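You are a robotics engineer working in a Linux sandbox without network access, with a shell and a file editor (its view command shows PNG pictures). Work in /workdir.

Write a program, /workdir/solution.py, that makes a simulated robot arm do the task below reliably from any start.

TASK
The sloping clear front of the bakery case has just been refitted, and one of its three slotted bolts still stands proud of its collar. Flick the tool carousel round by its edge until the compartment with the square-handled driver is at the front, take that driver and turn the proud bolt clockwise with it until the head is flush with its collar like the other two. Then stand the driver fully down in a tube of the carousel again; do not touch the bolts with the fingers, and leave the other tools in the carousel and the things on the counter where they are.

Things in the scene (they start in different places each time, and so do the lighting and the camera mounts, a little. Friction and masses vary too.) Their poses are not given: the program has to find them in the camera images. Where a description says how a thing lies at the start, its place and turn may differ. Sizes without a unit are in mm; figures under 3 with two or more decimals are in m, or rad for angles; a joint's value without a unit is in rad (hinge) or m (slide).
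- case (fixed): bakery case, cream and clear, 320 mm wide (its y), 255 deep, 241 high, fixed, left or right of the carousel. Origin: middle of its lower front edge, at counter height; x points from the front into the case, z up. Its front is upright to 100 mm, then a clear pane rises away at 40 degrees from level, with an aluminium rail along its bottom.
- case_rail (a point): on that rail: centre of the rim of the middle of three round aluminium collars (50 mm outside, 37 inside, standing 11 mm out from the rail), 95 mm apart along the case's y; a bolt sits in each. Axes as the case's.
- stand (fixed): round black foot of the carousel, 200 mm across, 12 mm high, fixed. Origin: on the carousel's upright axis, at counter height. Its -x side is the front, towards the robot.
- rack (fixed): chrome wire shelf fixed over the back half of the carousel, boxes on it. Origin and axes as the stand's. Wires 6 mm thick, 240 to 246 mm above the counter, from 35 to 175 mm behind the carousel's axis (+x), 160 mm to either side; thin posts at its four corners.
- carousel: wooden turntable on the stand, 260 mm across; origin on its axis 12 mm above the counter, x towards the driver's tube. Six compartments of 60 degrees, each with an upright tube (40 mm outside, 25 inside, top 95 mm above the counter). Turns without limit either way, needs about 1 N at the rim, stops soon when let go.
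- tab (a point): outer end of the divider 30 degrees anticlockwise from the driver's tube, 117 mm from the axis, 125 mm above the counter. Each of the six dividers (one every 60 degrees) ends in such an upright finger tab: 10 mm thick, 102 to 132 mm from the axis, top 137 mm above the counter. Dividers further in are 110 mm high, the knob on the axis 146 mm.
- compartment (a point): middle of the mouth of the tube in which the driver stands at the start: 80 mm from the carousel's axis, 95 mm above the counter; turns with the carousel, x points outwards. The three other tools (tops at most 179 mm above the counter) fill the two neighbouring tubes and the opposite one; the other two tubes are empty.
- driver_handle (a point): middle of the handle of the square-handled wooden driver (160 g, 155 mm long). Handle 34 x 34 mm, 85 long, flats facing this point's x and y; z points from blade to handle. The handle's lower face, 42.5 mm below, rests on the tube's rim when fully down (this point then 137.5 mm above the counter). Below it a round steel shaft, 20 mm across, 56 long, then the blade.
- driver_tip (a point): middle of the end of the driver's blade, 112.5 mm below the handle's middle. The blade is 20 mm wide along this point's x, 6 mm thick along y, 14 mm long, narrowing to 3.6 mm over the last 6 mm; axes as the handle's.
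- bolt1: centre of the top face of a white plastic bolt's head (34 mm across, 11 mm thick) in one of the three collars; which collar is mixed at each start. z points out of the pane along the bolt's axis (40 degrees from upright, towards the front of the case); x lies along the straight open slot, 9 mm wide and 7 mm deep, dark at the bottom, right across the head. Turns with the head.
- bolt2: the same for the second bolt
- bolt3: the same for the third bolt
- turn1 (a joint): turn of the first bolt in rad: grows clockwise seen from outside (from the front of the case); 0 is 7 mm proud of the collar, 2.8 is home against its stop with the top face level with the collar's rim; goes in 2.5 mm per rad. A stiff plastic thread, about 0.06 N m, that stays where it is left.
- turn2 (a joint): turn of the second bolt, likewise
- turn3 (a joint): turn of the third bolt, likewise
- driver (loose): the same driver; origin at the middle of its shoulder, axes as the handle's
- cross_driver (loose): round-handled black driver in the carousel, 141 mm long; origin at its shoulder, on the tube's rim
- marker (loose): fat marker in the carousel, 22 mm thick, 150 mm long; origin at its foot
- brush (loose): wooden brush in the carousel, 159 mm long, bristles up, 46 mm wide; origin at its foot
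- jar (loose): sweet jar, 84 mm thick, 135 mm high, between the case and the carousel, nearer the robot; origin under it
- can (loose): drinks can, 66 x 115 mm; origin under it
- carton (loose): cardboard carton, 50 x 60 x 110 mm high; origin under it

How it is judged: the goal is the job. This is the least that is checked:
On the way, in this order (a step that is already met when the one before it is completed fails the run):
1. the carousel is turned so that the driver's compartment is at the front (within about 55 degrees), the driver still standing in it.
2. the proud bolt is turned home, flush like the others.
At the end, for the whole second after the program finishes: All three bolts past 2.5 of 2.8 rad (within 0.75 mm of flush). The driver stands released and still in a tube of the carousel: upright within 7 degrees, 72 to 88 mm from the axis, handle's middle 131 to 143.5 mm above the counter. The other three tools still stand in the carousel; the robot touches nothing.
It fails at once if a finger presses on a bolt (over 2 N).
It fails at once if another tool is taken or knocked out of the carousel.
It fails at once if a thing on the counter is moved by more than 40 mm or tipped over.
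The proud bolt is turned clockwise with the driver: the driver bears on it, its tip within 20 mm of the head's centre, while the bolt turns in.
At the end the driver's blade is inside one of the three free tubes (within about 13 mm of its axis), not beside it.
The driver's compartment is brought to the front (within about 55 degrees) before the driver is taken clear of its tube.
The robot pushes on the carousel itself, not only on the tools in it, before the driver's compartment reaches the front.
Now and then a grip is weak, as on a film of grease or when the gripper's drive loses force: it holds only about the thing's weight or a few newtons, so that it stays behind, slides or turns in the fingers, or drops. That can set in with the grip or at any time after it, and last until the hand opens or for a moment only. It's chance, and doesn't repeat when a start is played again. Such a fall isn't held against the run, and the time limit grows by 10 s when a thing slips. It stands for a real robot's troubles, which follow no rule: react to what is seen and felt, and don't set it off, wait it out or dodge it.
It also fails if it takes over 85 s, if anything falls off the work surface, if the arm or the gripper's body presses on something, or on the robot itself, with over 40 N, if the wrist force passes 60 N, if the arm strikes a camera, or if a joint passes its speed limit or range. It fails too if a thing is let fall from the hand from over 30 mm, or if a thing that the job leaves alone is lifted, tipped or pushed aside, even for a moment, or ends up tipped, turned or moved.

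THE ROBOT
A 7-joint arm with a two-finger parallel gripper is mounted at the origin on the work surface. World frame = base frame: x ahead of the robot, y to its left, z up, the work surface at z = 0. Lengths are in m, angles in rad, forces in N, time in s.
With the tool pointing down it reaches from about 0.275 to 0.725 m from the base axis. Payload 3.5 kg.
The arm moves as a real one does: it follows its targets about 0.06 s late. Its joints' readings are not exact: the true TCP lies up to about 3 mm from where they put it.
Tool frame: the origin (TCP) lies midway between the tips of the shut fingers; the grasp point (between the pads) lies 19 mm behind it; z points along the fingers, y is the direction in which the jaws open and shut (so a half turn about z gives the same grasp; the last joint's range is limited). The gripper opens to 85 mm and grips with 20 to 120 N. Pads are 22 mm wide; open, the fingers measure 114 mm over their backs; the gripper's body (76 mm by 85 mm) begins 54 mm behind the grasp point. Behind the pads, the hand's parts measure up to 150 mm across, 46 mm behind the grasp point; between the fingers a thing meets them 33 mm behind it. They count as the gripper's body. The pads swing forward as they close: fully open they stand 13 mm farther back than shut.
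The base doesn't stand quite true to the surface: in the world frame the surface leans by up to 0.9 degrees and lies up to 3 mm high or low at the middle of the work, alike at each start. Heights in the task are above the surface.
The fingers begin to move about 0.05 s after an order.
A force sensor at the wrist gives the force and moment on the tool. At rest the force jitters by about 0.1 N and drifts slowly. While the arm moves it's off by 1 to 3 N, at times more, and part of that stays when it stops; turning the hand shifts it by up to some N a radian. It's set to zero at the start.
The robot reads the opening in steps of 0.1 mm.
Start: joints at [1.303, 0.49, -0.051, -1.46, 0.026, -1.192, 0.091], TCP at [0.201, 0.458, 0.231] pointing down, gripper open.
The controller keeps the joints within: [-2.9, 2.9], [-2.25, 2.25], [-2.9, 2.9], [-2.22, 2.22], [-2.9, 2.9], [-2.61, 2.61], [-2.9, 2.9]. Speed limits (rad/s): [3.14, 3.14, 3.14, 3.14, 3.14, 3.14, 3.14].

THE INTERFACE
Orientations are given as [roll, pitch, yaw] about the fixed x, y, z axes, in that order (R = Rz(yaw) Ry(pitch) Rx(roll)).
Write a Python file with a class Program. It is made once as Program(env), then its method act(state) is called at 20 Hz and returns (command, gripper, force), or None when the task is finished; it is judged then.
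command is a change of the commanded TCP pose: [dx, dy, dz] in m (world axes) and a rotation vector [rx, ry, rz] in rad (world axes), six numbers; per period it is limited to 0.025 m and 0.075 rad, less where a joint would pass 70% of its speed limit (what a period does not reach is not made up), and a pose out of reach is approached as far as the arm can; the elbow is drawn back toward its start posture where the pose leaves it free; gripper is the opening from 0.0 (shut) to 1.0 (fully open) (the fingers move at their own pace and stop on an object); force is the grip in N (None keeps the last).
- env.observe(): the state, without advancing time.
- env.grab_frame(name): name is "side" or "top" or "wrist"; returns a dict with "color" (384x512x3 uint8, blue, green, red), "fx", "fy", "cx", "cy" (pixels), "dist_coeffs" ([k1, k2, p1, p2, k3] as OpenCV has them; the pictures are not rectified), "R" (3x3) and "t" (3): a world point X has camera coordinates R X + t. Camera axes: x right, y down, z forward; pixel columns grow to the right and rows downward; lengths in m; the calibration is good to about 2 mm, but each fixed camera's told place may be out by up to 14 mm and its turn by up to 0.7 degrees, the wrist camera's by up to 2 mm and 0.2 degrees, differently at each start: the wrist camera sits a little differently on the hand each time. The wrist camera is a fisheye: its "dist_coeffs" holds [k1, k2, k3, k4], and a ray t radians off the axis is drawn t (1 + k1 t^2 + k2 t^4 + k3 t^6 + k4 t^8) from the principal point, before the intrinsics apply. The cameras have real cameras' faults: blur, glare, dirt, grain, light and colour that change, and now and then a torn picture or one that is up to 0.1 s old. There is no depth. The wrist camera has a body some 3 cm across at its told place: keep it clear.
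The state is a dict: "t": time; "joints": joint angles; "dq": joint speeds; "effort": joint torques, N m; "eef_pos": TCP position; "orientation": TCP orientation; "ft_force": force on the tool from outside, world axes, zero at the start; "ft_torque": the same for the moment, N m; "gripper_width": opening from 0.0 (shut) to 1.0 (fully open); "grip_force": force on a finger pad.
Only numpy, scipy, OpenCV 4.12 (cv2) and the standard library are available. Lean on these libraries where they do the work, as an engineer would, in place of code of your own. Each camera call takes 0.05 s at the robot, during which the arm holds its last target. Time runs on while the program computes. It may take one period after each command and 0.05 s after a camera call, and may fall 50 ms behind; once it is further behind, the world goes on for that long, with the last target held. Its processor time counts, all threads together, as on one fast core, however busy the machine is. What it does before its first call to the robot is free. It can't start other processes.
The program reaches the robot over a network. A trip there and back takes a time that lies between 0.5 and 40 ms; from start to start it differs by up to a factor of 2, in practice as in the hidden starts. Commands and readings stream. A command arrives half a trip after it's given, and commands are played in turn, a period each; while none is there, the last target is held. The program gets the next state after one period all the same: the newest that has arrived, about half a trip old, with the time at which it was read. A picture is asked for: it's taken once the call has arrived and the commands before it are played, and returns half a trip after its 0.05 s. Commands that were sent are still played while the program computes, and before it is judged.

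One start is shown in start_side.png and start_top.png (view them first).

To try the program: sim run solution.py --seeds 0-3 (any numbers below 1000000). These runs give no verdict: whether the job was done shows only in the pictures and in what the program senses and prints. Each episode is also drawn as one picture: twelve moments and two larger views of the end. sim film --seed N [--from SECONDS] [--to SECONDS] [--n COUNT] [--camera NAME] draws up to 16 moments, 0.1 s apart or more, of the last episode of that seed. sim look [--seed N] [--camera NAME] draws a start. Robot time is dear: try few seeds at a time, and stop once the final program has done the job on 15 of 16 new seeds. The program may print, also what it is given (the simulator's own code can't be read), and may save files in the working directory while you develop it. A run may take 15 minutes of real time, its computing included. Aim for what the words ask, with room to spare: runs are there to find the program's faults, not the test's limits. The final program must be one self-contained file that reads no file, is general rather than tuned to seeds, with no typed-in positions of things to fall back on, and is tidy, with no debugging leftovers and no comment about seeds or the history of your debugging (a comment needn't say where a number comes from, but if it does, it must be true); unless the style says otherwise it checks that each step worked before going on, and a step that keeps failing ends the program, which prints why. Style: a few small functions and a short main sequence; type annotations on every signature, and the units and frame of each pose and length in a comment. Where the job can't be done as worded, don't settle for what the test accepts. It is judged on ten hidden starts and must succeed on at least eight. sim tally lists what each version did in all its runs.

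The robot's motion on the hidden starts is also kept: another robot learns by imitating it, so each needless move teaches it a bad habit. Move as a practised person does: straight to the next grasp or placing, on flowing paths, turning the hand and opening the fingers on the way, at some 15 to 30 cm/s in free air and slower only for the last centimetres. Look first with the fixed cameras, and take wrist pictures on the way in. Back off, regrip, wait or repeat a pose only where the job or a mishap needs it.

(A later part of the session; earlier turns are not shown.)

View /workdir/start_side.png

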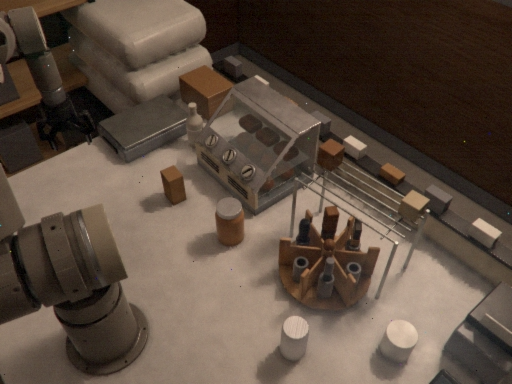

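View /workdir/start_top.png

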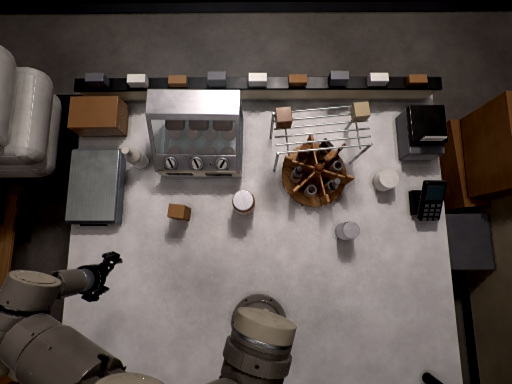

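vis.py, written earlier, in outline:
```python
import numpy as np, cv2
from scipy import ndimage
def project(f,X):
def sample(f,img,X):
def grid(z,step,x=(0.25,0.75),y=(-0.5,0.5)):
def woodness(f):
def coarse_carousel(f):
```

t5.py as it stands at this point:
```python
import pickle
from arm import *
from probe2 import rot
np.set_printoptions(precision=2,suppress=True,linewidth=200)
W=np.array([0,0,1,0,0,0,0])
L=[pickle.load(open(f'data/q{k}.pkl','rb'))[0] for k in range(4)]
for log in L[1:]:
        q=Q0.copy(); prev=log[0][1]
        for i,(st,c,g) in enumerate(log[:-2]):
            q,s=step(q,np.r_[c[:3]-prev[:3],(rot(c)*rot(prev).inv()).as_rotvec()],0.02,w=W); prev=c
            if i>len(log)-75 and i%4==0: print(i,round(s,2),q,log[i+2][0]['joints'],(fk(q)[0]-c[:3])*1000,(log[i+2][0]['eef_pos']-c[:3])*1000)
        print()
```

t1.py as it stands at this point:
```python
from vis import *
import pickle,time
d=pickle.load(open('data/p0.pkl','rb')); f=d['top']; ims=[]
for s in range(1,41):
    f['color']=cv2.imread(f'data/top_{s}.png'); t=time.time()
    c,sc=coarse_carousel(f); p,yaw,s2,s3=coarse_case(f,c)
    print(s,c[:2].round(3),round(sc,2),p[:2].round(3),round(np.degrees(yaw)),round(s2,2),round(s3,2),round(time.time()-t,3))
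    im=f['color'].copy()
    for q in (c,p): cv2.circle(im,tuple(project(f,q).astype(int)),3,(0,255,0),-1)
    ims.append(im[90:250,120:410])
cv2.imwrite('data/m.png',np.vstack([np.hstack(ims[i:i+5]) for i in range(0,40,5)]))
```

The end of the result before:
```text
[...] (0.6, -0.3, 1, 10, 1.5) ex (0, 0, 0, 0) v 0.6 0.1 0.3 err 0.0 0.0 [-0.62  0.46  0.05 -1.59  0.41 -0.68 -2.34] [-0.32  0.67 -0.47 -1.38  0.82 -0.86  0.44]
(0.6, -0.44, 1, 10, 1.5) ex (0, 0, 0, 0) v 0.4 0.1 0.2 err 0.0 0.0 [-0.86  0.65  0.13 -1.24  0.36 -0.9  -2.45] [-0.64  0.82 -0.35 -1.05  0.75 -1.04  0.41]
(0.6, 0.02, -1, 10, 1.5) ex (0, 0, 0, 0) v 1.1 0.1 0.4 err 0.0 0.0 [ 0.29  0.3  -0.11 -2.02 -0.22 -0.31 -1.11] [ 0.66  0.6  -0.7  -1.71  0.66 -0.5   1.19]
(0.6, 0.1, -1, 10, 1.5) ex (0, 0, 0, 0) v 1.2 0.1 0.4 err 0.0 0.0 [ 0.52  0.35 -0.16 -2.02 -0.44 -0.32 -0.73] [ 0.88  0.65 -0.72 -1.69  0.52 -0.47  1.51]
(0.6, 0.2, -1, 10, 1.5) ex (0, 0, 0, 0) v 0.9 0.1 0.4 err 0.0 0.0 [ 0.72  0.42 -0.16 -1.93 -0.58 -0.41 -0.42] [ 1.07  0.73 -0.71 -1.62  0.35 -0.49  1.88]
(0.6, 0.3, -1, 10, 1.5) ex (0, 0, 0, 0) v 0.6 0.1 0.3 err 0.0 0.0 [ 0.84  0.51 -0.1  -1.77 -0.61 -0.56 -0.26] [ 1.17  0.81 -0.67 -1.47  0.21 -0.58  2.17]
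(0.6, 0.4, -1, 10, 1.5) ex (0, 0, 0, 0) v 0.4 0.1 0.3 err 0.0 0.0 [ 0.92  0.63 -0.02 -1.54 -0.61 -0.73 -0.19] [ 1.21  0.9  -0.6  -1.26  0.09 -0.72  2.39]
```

```bash
cd /workdir; cat > percept.py <<'E'
from __future__ import annotations
import itertools
from typing import Callable
import cv2
import numpy as np
from scipy.optimize import minimize
from scipy.spatial.transform import Rotation
Array = np.ndarray
UP = np.array([0.0, 0.0, 1.0])
SIXTH = np.pi / 3

class View:
    def __init__(self, frame: dict, target: Array, focal: float, size: int) -> None:
        K = np.array([[frame["fx"], 0, frame["cx"]], [0, frame["fy"], frame["cy"]], [0, 0, 1]])
        R, t, dist = np.array(frame["R"]), np.array(frame["t"]), np.array(frame["dist_coeffs"], float)
        aim = Rotation.align_vectors([UP], [R @ target + t])[0].as_matrix()
        pinhole = np.array([[focal, 0, size / 2], [0, focal, size / 2], [0, 0, 1]])
        lens = cv2.fisheye if len(dist) == 4 else cv2
        maps = lens.initUndistortRectifyMap(K, dist, aim, pinhole, (size, size), cv2.CV_32FC1)
        self.color = cv2.remap(frame["color"], *maps, cv2.INTER_CUBIC)
        self.tone = np.log(cv2.GaussianBlur(self.color.astype(np.float32), (0, 0), 0.8) + 20)
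        self.grey = self.tone @ np.full(3, 1 / 3, np.float32)
        self.wood = self.tone[..., 2] - self.tone[..., 0]
        self.P = pinhole @ aim @ np.column_stack([R, t])
        self.eye = -R.T @ t

    def pixels(self, points: Array) -> Array:
        return cv2.perspectiveTransform(points.reshape(-1, points.shape[-2], 3).astype(np.float32), self.P)

    def sample(self, image: Array, points: Array) -> Array:
        values = cv2.remap(image, self.pixels(points), None, cv2.INTER_LINEAR, borderMode=cv2.BORDER_REPLICATE)
        return values.reshape(points.shape[:-1] + image.shape[2:])

def spin(angle):
    return Rotation.from_rotvec(np.multiply.outer(angle, UP)).as_matrix()

def place(points, poses):
    """points (..., n, 3) at poses (m, 4) -> (m, ..., n, 3)"""
    moved = points.reshape(-1, 3) @ spin(poses[:, 3]).transpose(0, 2, 1) + poses[:, None, :3]
    return moved.reshape((len(poses),) + points.shape)

def line(a, b, out, n):
    return np.linspace(a, b, n) + np.multiply.outer([-1, 1], out)[:, None]

def ring(centre, radius, gap, n):
    a = np.linspace(0, 2 * np.pi, n, endpoint=False)
    return np.multiply.outer([radius - gap, radius + gap], np.column_stack([np.cos(a), np.sin(a), 0 * a])) + centre

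def repeat(edges, angles):
    return np.concatenate([edges @ R.T for R in spin(np.asarray(angles, float))], axis=1)

def join(*e): return np.concatenate(e, axis=1)

def step(view, image, edges):
    v = view.sample(image, edges)
    return v[:, 0] - v[:, 1]

def sharpness(view, edges):
    d = step(view, view.tone, edges)
    d -= 0.6 * (d @ np.full((3,1), 1/3, np.float32))
    return np.tanh(np.sqrt(np.einsum('...i,...i', d, d)) / 0.25).mean(-1)

def search(score, start, spans, counts):
    grid = start + np.array(list(itertools.product(*(np.linspace(-s, s, n) if n > 1 else [0] for s, n in zip(spans, counts)))))
    values = score(grid)
    return grid[values.argmax()], values.max()

def polish(score, start, steps):
    steps = np.array(steps); k = len(steps)
    res = minimize(lambda u: -score((start + u * steps)[None])[0], np.zeros(k), method="Nelder-Mead",
                   options=dict(initial_simplex=np.vstack([np.zeros(k), np.eye(k)]) - 0.2, xatol=0.03, fatol=1e-3, maxfev=200))
    return start + res.x * steps, -res.fun

def carousel_edges(g):
    tab = join(*(line([0.106, s * 0.005, 0.137], [0.130, s * 0.005, 0.137], [0, s * g, 0], 4) for s in (-1, 1)),
               line([0.132, -0.003, 0.137], [0.132, 0.003, 0.137], [g, 0, 0], 3))
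    rim = ring([0.08, 0, 0.095], 0.02, -g, 10)
    return join(repeat(tab, SIXTH * (np.arange(6) + 0.5)), repeat(rim, SIXTH * np.arange(6)), ring([0, 0, DISC], 0.13, g, 36))
DISC=0.024
def fit_carousel(view, guess, reach):
    wide = carousel_edges(0.005)
    pose, s0 = search(lambda p: np.tanh(step(view, view.wood, place(wide, p)) / 0.4).mean(-1), guess, (reach, reach, 0, 0.49), (11,11,1,15))
    mid = carousel_edges(0.003)
    pose, s1 = polish(lambda p: np.tanh(step(view, view.wood, place(mid, p)) / 0.4).mean(-1), pose, (.003,.003,.005,.03))
    fine = carousel_edges(0.0015)
    pose2, s2 = polish(lambda p: sharpness(view, place(fine, p)), pose, (.001,.001,.002,.01))
    return pose, pose2, s0, s1, s2
def draw(view, edges, im=None, k=2, col=(0,255,0)):
    if im is None: im = cv2.resize(view.color, None, fx=k, fy=k, interpolation=cv2.INTER_CUBIC)
    for p in view.pixels(edges.reshape(2,-1,3).mean(0))[0]:
        cv2.circle(im, tuple(((p + .5) * k*16 - 8).astype(int)), 16, col, -1, cv2.LINE_AA, 4)
    return im
E
cat > t7.py <<'E'
from percept import *
import vis,pickle,time
np.set_printoptions(precision=4,suppress=True,linewidth=200)
ims=[]
for k in range(4):
    log,fr=pickle.load(open(f'data/q{k}.pkl','rb')); F={f['tag']:f for f in fr}
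    c,_=vis.coarse_carousel(F['top']); g=np.r_[c[:2],0,0]
    for tag in('c1','c1b','c2'):
        t=time.time(); v=View(F[tag],np.r_[c[:2],.1],220,400); r=fit_carousel(v,g,.03); print(k,tag,c,*r,round(time.time()-t,3))
        if tag=='c1': ims.append(draw(v,place(carousel_edges(.001),r[1][None])[0]))
cv2.imwrite('data/m.png',np.vstack([np.hstack(ims[:2]),np.hstack(ims[2:])]))
E
OMP_NUM_THREADS=1 python3 t7.py
```

View /workdir/data/m.png

```text
0 c1 [0.515 0.1   0.04 ] [ 0.507   0.0988 -0.0093 -0.1889] [ 0.5083  0.0996 -0.0022 -0.1877] 0.20713462 0.19095003604888916 0.4091821312904358 0.039
0 c1b [0.515 0.1   0.04 ] [ 0.5068  0.0987 -0.0083 -0.1899] [ 0.5082  0.0996 -0.0028 -0.1884] 0.20817104 0.1917470246553421 0.42078742384910583 0.025
0 c2 [0.515 0.1   0.04 ] [ 0.5081  0.099  -0.0094 -0.1875] [ 0.5078  0.0994 -0.0087 -0.19  ] 0.25613832 0.24025650322437286 0.4033235013484955 0.024
1 c1 [0.48 0.27 0.04] [ 0.4885  0.2742 -0.0102 -0.1984] [ 0.4894  0.2736 -0.0037 -0.1893] 0.3149626 0.28138789534568787 0.4550970494747162 0.023
1 c1b [0.48 0.27 0.04] [ 0.4883  0.2743 -0.0095 -0.1981] [ 0.4893  0.2737 -0.0033 -0.1871] 0.3142346 0.2843703627586365 0.4574814736843109 0.022
1 c2 [0.48 0.27 0.04] [ 0.4883  0.273  -0.0072 -0.1849] [ 0.4882  0.2741 -0.0041 -0.1918] 0.274931 0.3163881301879883 0.48420074582099915 0.022
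2 c1 [ 0.515 -0.245  0.04 ] [ 0.5312 -0.2648 -0.0117  0.4105] [ 0.5327 -0.2651 -0.0097  0.4111] 0.27891922 0.2661307156085968 0.44967901706695557 0.023
2 c1b [ 0.515 -0.245  0.04 ] [ 0.5322 -0.2656 -0.0143  0.4103] [ 0.532  -0.2649 -0.0082  0.4092] 0.27674678 0.26554641127586365 0.4622092545032501 0.023
2 c2 [ 0.515 -0.245  0.04 ] [ 0.5317 -0.2656 -0.0145  0.4115] [ 0.532  -0.2658 -0.0096  0.4134] 0.29940698 0.3189479112625122 0.4799078106880188 0.022
3 c1 [ 0.55 -0.27  0.04] [ 0.5516 -0.259  -0.0175 -0.4177] [ 0.5545 -0.2613 -0.0194 -0.4166] 0.21806024 0.2430257946252823 0.4512273669242859 0.023
3 c1b [ 0.55 -0.27  0.04] [ 0.5517 -0.2586 -0.0192 -0.4153] [ 0.5503 -0.2603 -0.0251 -0.4108] 0.22414273 0.248716801404953 0.4428703784942627 0.024
3 c2 [ 0.55 -0.27  0.04] [ 0.5532 -0.2611 -0.0174 -0.4061] [ 0.5541 -0.2607 -0.0093 -0.4137] 0.2337256 0.25320950150489807 0.5047938227653503 0.024
```

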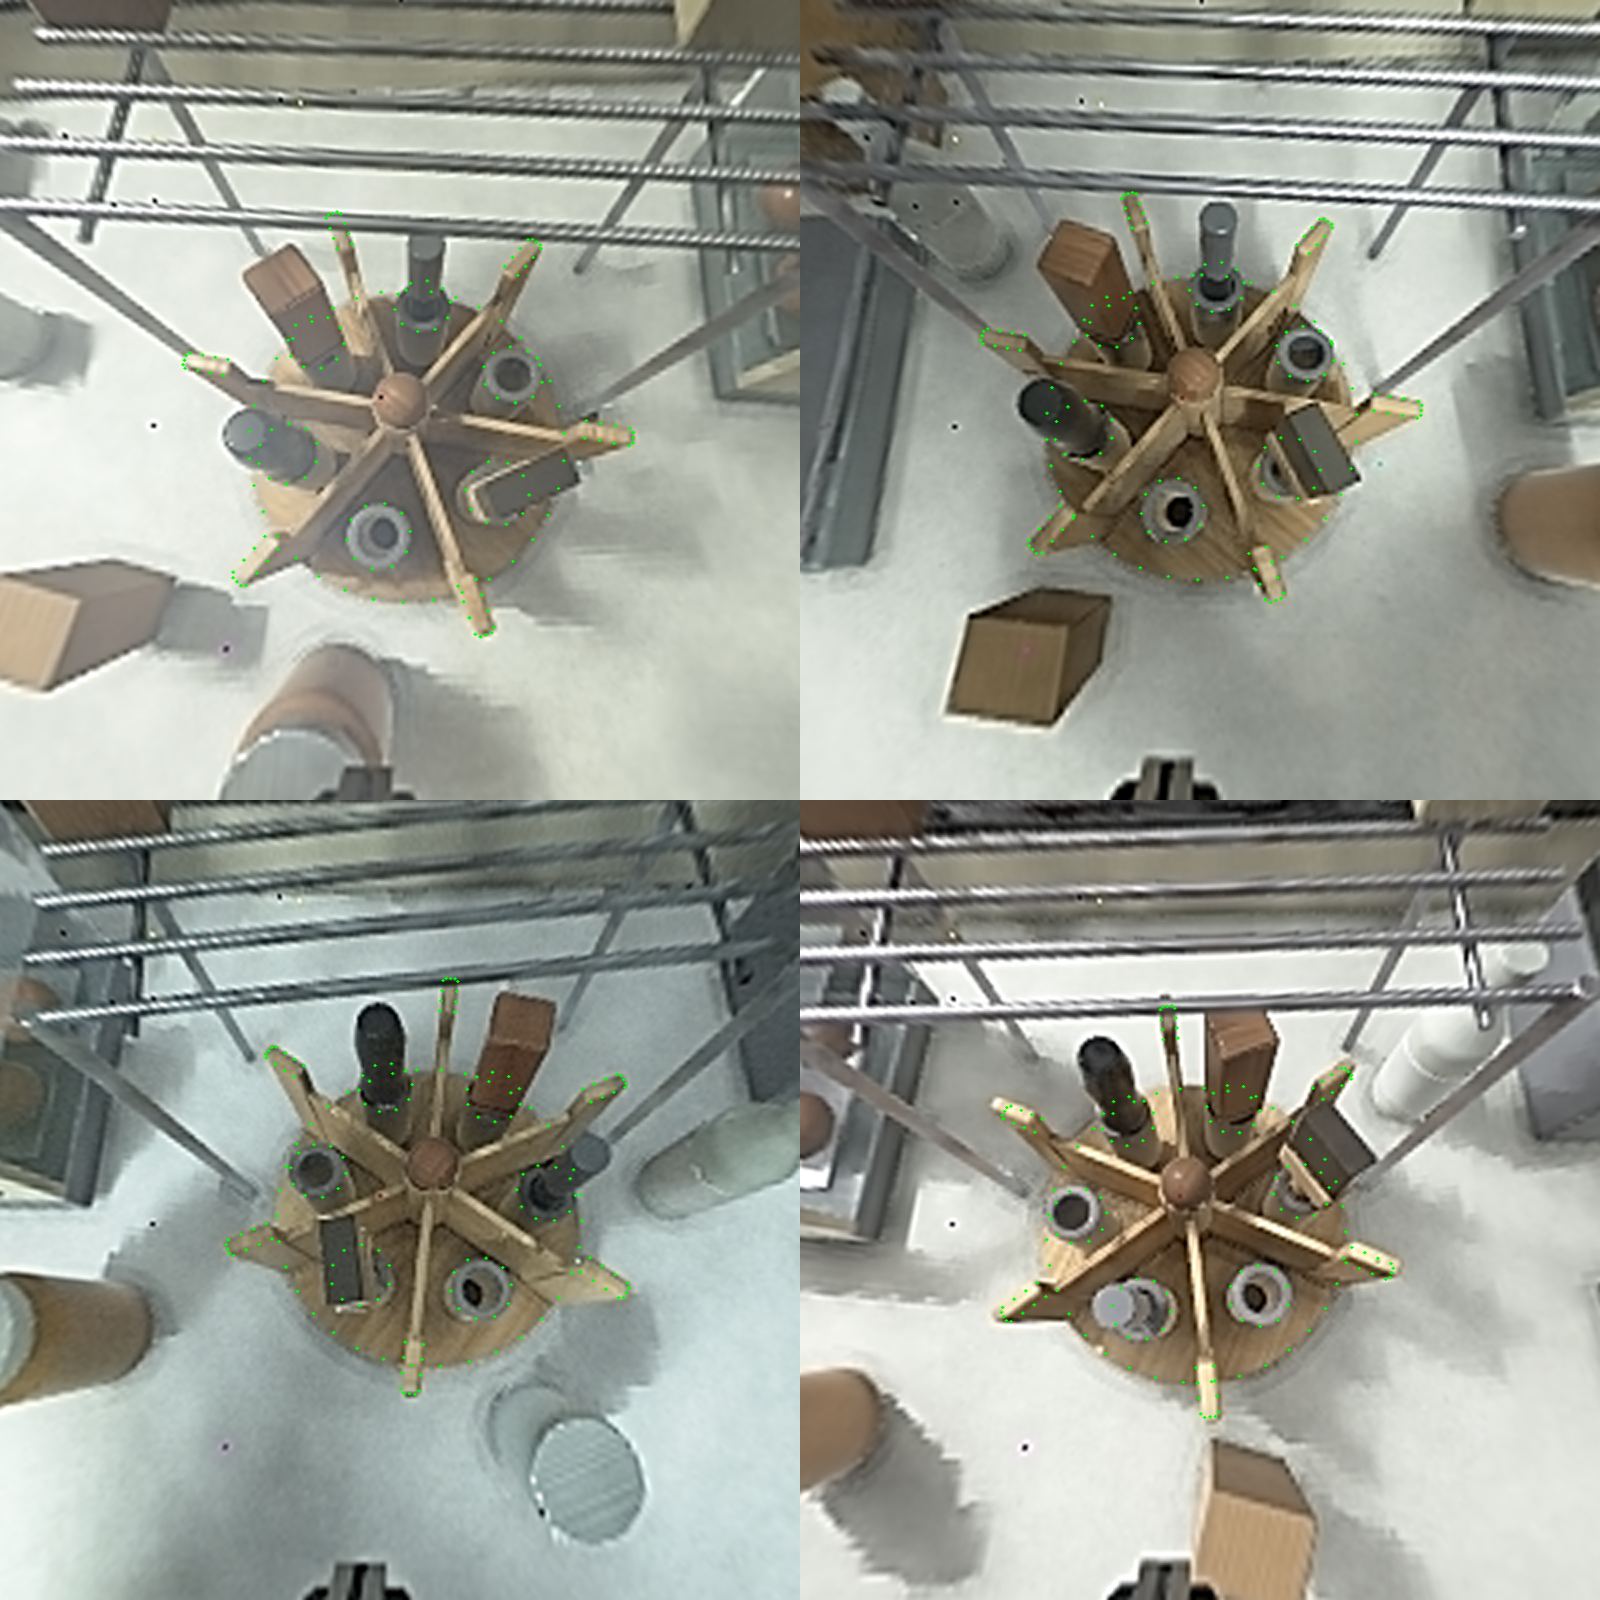

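```bash
cd /workdir; cat > t8.py <<'E'
from percept import *
import vis,pickle,time
np.set_printoptions(precision=4,suppress=True,linewidth=200)
g=.0015
tab = repeat(join(*(line([0.106, s * 0.005, 0.137], [0.130, s * 0.005, 0.137], [0, s * g, 0], 6) for s in (-1, 1)),
               line([0.132, -0.003, 0.137], [0.132, 0.003, 0.137], [g, 0, 0], 6)),SIXTH*(np.arange(6)+.5))
rim=repeat(join(ring([.08,0,.095],.02,-g,16)),SIXTH*np.arange(6)); hole=repeat(ring([.08,0,.095],.0125,g,16),SIXTH*np.arange(6))
div=repeat(join(*(line([0.03, s * 0.004, 0.11], [0.1, s * 0.004, 0.11], [0, s * g, 0], 8) for s in (-1, 1))),SIXTH*(np.arange(6)+.5))
for k in range(4):
    log,fr=pickle.load(open(f'data/q{k}.pkl','rb')); F={f['tag']:f for f in fr}
    c,_=vis.coarse_carousel(F['top'])
    V=[View(F[tag],np.r_[c[:2],.1],220,400) for tag in('c1b','c2')]
    p=fit_carousel(V[1],np.r_[c[:2],0,0],.03)[1]; p[2]=0
    for n,e in(('tab',tab),('rim',rim),('hole',hole),('all',join(tab,rim,hole))):
        r=[polish(lambda q:sum(sharpness(v,place(e,q)) for v in vs),p,(.001,.001,.003,.01))[0] for vs in(V[:1],V[1:],V)]
        print(k,n,*r)
    r=[polish(lambda q:sum(np.tanh(step(v,v.wood,place(join(tab,rim),q))/.4).mean(-1) for v in vs),p,(.001,.001,.003,.01))[0] for vs in(V[:1],V[1:],V)]; print(k,'wood',*r)
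    p=r[2]
    print(' disc',polish(lambda q:sum(sharpness(v,place(ring([0,0,q[0,0]],q[0,1],g,90),p[None])) for v in V),np.array([.024,.13]),(.004,.002)))
    print(' knob',polish(lambda q:sum(sharpness(v,place(ring([0,0,q[0,0]],q[0,1],g,90),p[None])) for v in V),np.array([.125,.02]),(.004,.002)))
E
OMP_NUM_THREADS=1 python3 t8.py
```

```text
0 tab [ 0.5084  0.0996 -0.0023 -0.1871] [ 0.5077  0.0986 -0.0033 -0.1882] [ 0.5081  0.0988 -0.0025 -0.1876]
0 rim [ 0.5079  0.0996 -0.0013 -0.1892] [ 0.5077  0.1002 -0.0034 -0.1876] [ 0.5079  0.0998 -0.0022 -0.1878]
0 hole [ 0.5074  0.1005 -0.0006 -0.19  ] [ 0.5081  0.1002 -0.0012 -0.1881] [ 0.5078  0.1004 -0.0013 -0.1899]
0 all [ 0.5082  0.0999 -0.0022 -0.189 ] [ 0.5078  0.0992 -0.0031 -0.1883] [ 0.5081  0.0995 -0.0027 -0.189 ]
0 wood [ 0.5072  0.0984 -0.0069 -0.1896] [ 0.5083  0.0985 -0.0052 -0.1884] [ 0.5077  0.0985 -0.006  -0.1886]
 disc (array([0.0164, 0.1324]), np.float64(0.5656298398971558))
 knob (array([0.1296, 0.0187]), np.float64(0.8614599704742432))
1 tab [ 0.4898  0.2735 -0.0037 -0.1866] [ 0.4894  0.2731 -0.0031 -0.1838] [ 0.4894  0.2733 -0.0031 -0.1848]
1 rim [ 0.4886  0.273  -0.0015 -0.1911] [ 0.4886  0.2734  0.0007 -0.1778] [ 0.4881  0.2733 -0.0007 -0.184 ]
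1 hole [ 0.4878  0.2743  0.001  -0.193 ] [ 0.4882  0.273   0.0021 -0.1871] [ 0.4882  0.273   0.0005 -0.1849]
1 all [ 0.4897  0.2733 -0.0039 -0.1873] [ 0.4891  0.2729 -0.0028 -0.185 ] [ 0.4892  0.273  -0.0028 -0.1849]
1 wood [ 0.4886  0.2738 -0.0055 -0.1911] [ 0.489   0.2731 -0.0052 -0.186 ] [ 0.4888  0.2734 -0.005  -0.189 ]
 disc (array([0.0215, 0.1299]), np.float64(0.741317093372345))
 knob (array([0.1279, 0.0186]), np.float64(1.2173676490783691))
2 tab [ 0.5318 -0.2651 -0.0083  0.4111] [ 0.5312 -0.2655 -0.0002  0.4138] [ 0.5318 -0.2654 -0.0086  0.4127]
2 rim [ 0.5312 -0.2643 -0.0055  0.4014] [ 0.5317 -0.2655 -0.0054  0.4134] [ 0.5314 -0.2649 -0.0059  0.4076]
2 hole [ 0.532  -0.2655 -0.0074  0.4136] [ 0.5312 -0.2646 -0.0055  0.4188] [ 0.5313 -0.2648 -0.0055  0.4159]
2 all [ 0.5317 -0.2649 -0.0077  0.4098] [ 0.5317 -0.2654 -0.0076  0.4136] [ 0.5317 -0.2653 -0.0077  0.4123]
2 wood [ 0.532  -0.2661 -0.0125  0.4141] [ 0.5322 -0.266  -0.0136  0.4128] [ 0.532  -0.2659 -0.0127  0.4134]
 disc (array([0.0271, 0.1287]), np.float64(0.6054418683052063))
 knob (array([0.1287, 0.0164]), np.float64(1.0932230949401855))
3 tab [ 0.5553 -0.2612 -0.0105 -0.4137] [ 0.5553 -0.2626 -0.0055 -0.403 ] [ 0.5555 -0.261  -0.0076 -0.4106]
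3 rim [ 0.5547 -0.2599 -0.0074 -0.42  ] [ 0.5541 -0.2613 -0.0041 -0.4111] [ 0.5541 -0.261  -0.0044 -0.4145]
3 hole [ 0.5549 -0.2611 -0.0079 -0.407 ] [ 0.5548 -0.2612 -0.0022 -0.413 ] [ 0.5546 -0.2592 -0.0069 -0.3969]
3 all [ 0.5552 -0.2605 -0.0082 -0.4127] [ 0.5544 -0.2614 -0.0047 -0.4127] [ 0.5545 -0.2615 -0.0052 -0.4123]
3 wood [ 0.5547 -0.259  -0.0173 -0.4143] [ 0.5534 -0.2633 -0.0067 -0.4057] [ 0.5533 -0.2614 -0.0126 -0.4118]
 disc (array([0.032 , 0.1285]), np.float64(0.676307201385498))
 knob (array([0.1434, 0.0164]), np.float64(1.3039331436157227))
```

```bash
cd /workdir; cat >> percept.py <<'E'

def wrap(a, period=2*np.pi): return (a + period / 2) % period - period / 2
def fit_carousel(view, guess, reach):
    def woodiness(g):
        e = join(carousel_edges(g))
        return lambda p: np.tanh(step(view, view.wood, place(e, p)) / 0.4).mean(-1)
    pose, s0 = search(woodiness(.005), guess, (reach, reach, 0, 0.49), (13,13,1,15))
    pose, s1 = search(woodiness(.003), pose, (.004, .004, 0, 0.04), (5,5,1,5))
    fine = join(carousel_edges(0.0015)[:, :-36], repeat(ring([.08,0,.095],.0125,.0015,8),SIXTH*np.arange(6)))
    pose2, s2 = polish(lambda p: sharpness(view, place(fine, p)), pose, (.0015,.0015,-.004,.015))
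    return pose, pose2, s0, s1, s2
def which(view, pose):
    P = pose + np.outer(np.arange(6), [0,0,0,SIXTH])
    axis = np.array([[.08+dx, dy, z] for dx in(-.007,.007) for dy in (-.007,.007) for z in (.15,.16,.17,.178)])
    t = view.sample(view.tone, place(axis, P)); red = np.median(t[...,2]-t[...,1],-1)
    rim = np.tanh(step(view, view.wood, place(ring([.08,0,.095],.02,-.004,16), P))/.4).mean(-1)
    hole = np.tanh(step(view, -view.grey, place(ring([.08,0,.095],.0115,.0045,16), P))/.4).mean(-1)
    return red, rim, hole
def square(h, z, g, n=6):
    return repeat(line([h,-h+.004,z],[h,h-.004,z],[g,0,0],n), np.arange(4)*np.pi/2)
def fit_handle(view, guess):
    e = square(.017,.18,.0015)
    p, s = search(lambda p: sharpness(view, place(e, p)), guess, (.005,.005,0,.7), (7,7,1,15))
    return polish(lambda p: sharpness(view, place(e, np.insert(p,2,guess[2],axis=1))), p[[0,1,3]], (.001,.001,.05))
def rack_yaw(view, pose):
    e = line([.035,-.15,.243],[.035,.15,.243],[.003,0,0],40)
    def score(p):
        g = view.sample(view.grey, place(e.mean(0), p)); h=view.sample(view.grey, place(e+[[[-.004,0,0]],[[.004,0,0]]], p))
        return (h.mean(1)-g).mean(-1)
    return search(score, np.r_[pose[:3],0], (.004,0,0,.3),(5,1,1,61))
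E
cat > t7.py <<'E'
from percept import *
import vis,pickle,time
np.set_printoptions(precision=4,suppress=True,linewidth=200)
ims=[]
for k in range(4):
    log,fr=pickle.load(open(f'data/q{k}.pkl','rb')); F={f['tag']:f for f in fr}
    c,_=vis.coarse_carousel(F['top']); g=np.r_[c[:2],0,0]
    for tag in('c1','c1b','c2'):
        t=time.time(); v=View(F[tag],np.r_[c[:2],.1],220,400); r=fit_carousel(v,g,.036); print(k,tag,*r,round(time.time()-t,3))
        p=r[1]; w=which(v,p); i=w[0].argmax(); a=p[3]+i*SIXTH; print('   ',*[np.roll(x,-i).round(2) for x in w])
        h0=np.r_[p[:3]+.08*spin(a)[:,0],a]; h,s=fit_handle(v,h0); print('    ',np.degrees(wrap(a)).round(),h-h0[[0,1,3]],s,rack_yaw(v,p))
        if tag=='c1': ims.append(draw(v,place(square(.017,.18,.001),np.insert(h,2,p[2])[None])[0],k=3)[300:900,300:900])
    for tag,f,n in (('b1',300,400),('b2',300,400)):
        b,yaw,_,_=vis.coarse_case(F['top'],c); v=View(F[tag],b,f,n); ims.append(cv2.resize(v.color,None,fx=1.5,fy=1.5))
cv2.imwrite('data/m.png',np.vstack([np.hstack(ims[i:i+3]) for i in range(0,12,3)]))
E
OMP_NUM_THREADS=1 python3 t7.py
```

View /workdir/data/m.png

```text
0 c1 [ 0.507  0.098  0.    -0.19 ] [ 0.5083  0.0996 -0.0023 -0.1883] 0.20713462 0.16785245 0.4250706732273102 0.047
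    [ 0.12 -0.04 -0.02  0.02 -0.02 -0.03] [0.09 0.22 0.15 0.12 0.22 0.17] [-0.12 -0.04  0.65  0.37  0.8   0.3 ]
     49.0 [-0.0006 -0.0014 -0.2491] 0.6977604031562805 (array([ 0.5083,  0.0996, -0.0023, -0.08  ]), np.float32(0.6031898))
0 c1b [ 0.507  0.1    0.    -0.19 ] [ 0.5084  0.0997 -0.003  -0.1891] 0.20817104 0.16554938 0.4367791414260864 0.028
    [ 0.12 -0.04 -0.02  0.02 -0.02 -0.03] [0.09 0.22 0.16 0.11 0.22 0.17] [-0.13 -0.03  0.66  0.36  0.8   0.31]
     49.0 [-0.0003 -0.0015 -0.2555] 0.7197880744934082 (array([ 0.5084,  0.0997, -0.003 , -0.08  ]), np.float32(0.5800453))
0 c2 [ 0.507  0.1    0.    -0.19 ] [ 0.5078  0.099  -0.0033 -0.1887] 0.25613832 0.21592562 0.42304956912994385 0.027
    [ 0.11 -0.04 -0.01  0.02 -0.01 -0.02] [0.16 0.3  0.23 0.08 0.34 0.22] [-0.11 -0.08  0.69 -0.17  0.68  0.11]
     49.0 [ 0.0013 -0.0008 -0.2742] 0.7151930928230286 (array([ 0.5078,  0.099 , -0.0033, -0.08  ]), np.float32(0.32301202))
1 c1 [ 0.486  0.274  0.    -0.19 ] [ 0.4891  0.2737 -0.0023 -0.1885] 0.3149626 0.25242698 0.49963614344596863 0.026
    [ 0.21 -0.04  0.04  0.02 -0.03 -0.05] [-0.13  0.21  0.63  0.16  0.47  0.3 ] [-0.07  0.1   0.47  0.2   0.92  0.7 ]
     49.0 [-0.0005 -0.0011  0.2822] 0.7057883739471436 (array([ 0.4891,  0.2737, -0.0023, -0.09  ]), np.float32(0.3270638))
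1 c1b [ 0.486  0.274  0.    -0.19 ] [ 0.4892  0.2738 -0.0023 -0.188 ] 0.3142346 0.25604856 0.5032782554626465 0.026
    [ 0.21 -0.04  0.05  0.02 -0.03 -0.05] [-0.15  0.24  0.62  0.15  0.48  0.31] [-0.11  0.21  0.46  0.22  0.92  0.68]
     49.0 [-0.0005 -0.0011  0.3061] 0.7048913836479187 (array([ 0.4892,  0.2738, -0.0023, -0.09  ]), np.float32(0.33973294))
1 c2 [ 0.488  0.272  0.    -0.19 ] [ 0.4893  0.2727 -0.003  -0.1865] 0.274931 0.2770764 0.5325457453727722 0.025
    [ 0.19 -0.04  0.01 -0.   -0.02 -0.05] [-0.02  0.21  0.54  0.22  0.51  0.37] [ 0.23  0.19  0.48 -0.07  0.87  0.51]
     49.0 [ 0.0001 -0.0002  0.3015] 0.640678346157074 (array([ 0.4893,  0.2727, -0.003 , -0.08  ]), np.float32(0.2338994))
2 c1 [ 0.529 -0.265  0.     0.4  ] [ 0.5326 -0.2652 -0.0093  0.4107] 0.27891922 0.20434488 0.49198904633522034 0.026
    [ 0.2  -0.06 -0.06 -0.01  0.01 -0.08] [-0.26  0.08  0.43  0.26  0.57  0.35] [-0.12  0.43  0.83 -0.07  0.73  0.57]
     -36.0 [ 0.0005 -0.001   0.3993] 0.8126824498176575 (array([ 0.5346, -0.2652, -0.0093,  0.09  ]), np.float32(0.41453186))
2 c1b [ 0.529 -0.265  0.     0.4  ] [ 0.532  -0.2651 -0.0079  0.4098] 0.27674678 0.20355222 0.503892719745636 0.028
    [ 0.2  -0.07 -0.06 -0.01  0.02 -0.07] [-0.26  0.1   0.41  0.27  0.58  0.36] [-0.07  0.48  0.82 -0.07  0.73  0.62]
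     -37.0 [-0.0001 -0.0006  0.3898] 0.8294017314910889 (array([ 0.534 , -0.2651, -0.0079,  0.1   ]), np.float32(0.38398075))
2 c2 [ 0.531 -0.265  0.     0.42 ] [ 0.5319 -0.2652 -0.0077  0.4132] 0.29940698 0.2434578 0.49772265553474426 0.025
    [ 0.17 -0.08 -0.04 -0.01 -0.01 -0.08] [-0.13  0.14  0.43  0.19  0.56  0.43] [ 0.04  0.24  0.57 -0.15  0.79  0.55]
     -36.0 [-0.0012 -0.0006  0.4169] 0.6500172019004822 (array([ 0.5319, -0.2652, -0.0077,  0.09  ]), np.float32(0.3172498))
3 c1 [ 0.554 -0.26   0.    -0.38 ] [ 0.5551 -0.2605 -0.0084 -0.4142] 0.21806024 0.16754729 0.5564057230949402 0.026
    [ 0.22 -0.   -0.    0.02  0.07  0.08] [-0.29  0.01  0.46  0.5   0.67  0.18] [-0.17  0.32  0.97  0.15  0.78 -0.2 ]
     -24.0 [ 0.0023 -0.0002  0.742 ] 0.7014825344085693 (array([ 0.5571, -0.2605, -0.0084,  0.01  ]), np.float32(0.5850674))
3 c1b [ 0.554 -0.26   0.    -0.38 ] [ 0.5552 -0.2604 -0.0094 -0.4133] 0.22414273 0.16634794 0.555182158946991 0.027
    [ 0.21  0.   -0.    0.01  0.08  0.08] [-0.25  0.04  0.46  0.5   0.67  0.17] [-0.17  0.31  0.97  0.14  0.77 -0.21]
     -24.0 [ 0.0023 -0.0001  0.7297] 0.7101307511329651 (array([ 0.5572, -0.2604, -0.0094,  0.01  ]), np.float32(0.72691023))
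3 c2 [ 0.554 -0.262  0.    -0.4  ] [ 0.5544 -0.2608 -0.0058 -0.4142] 0.2337256 0.20736247 0.538764238357544 0.025
    [ 0.13  0.01 -0.01 -0.01  0.04  0.06] [-0.2  -0.    0.43  0.42  0.59  0.15] [ 0.16  0.16  0.96  0.56  0.89 -0.21]
     -24.0 [-0.0017 -0.001  -0.7732] 0.7721723914146423 (array([ 0.5544, -0.2608, -0.0058,  0.01  ]), np.float32(0.39618537))
```

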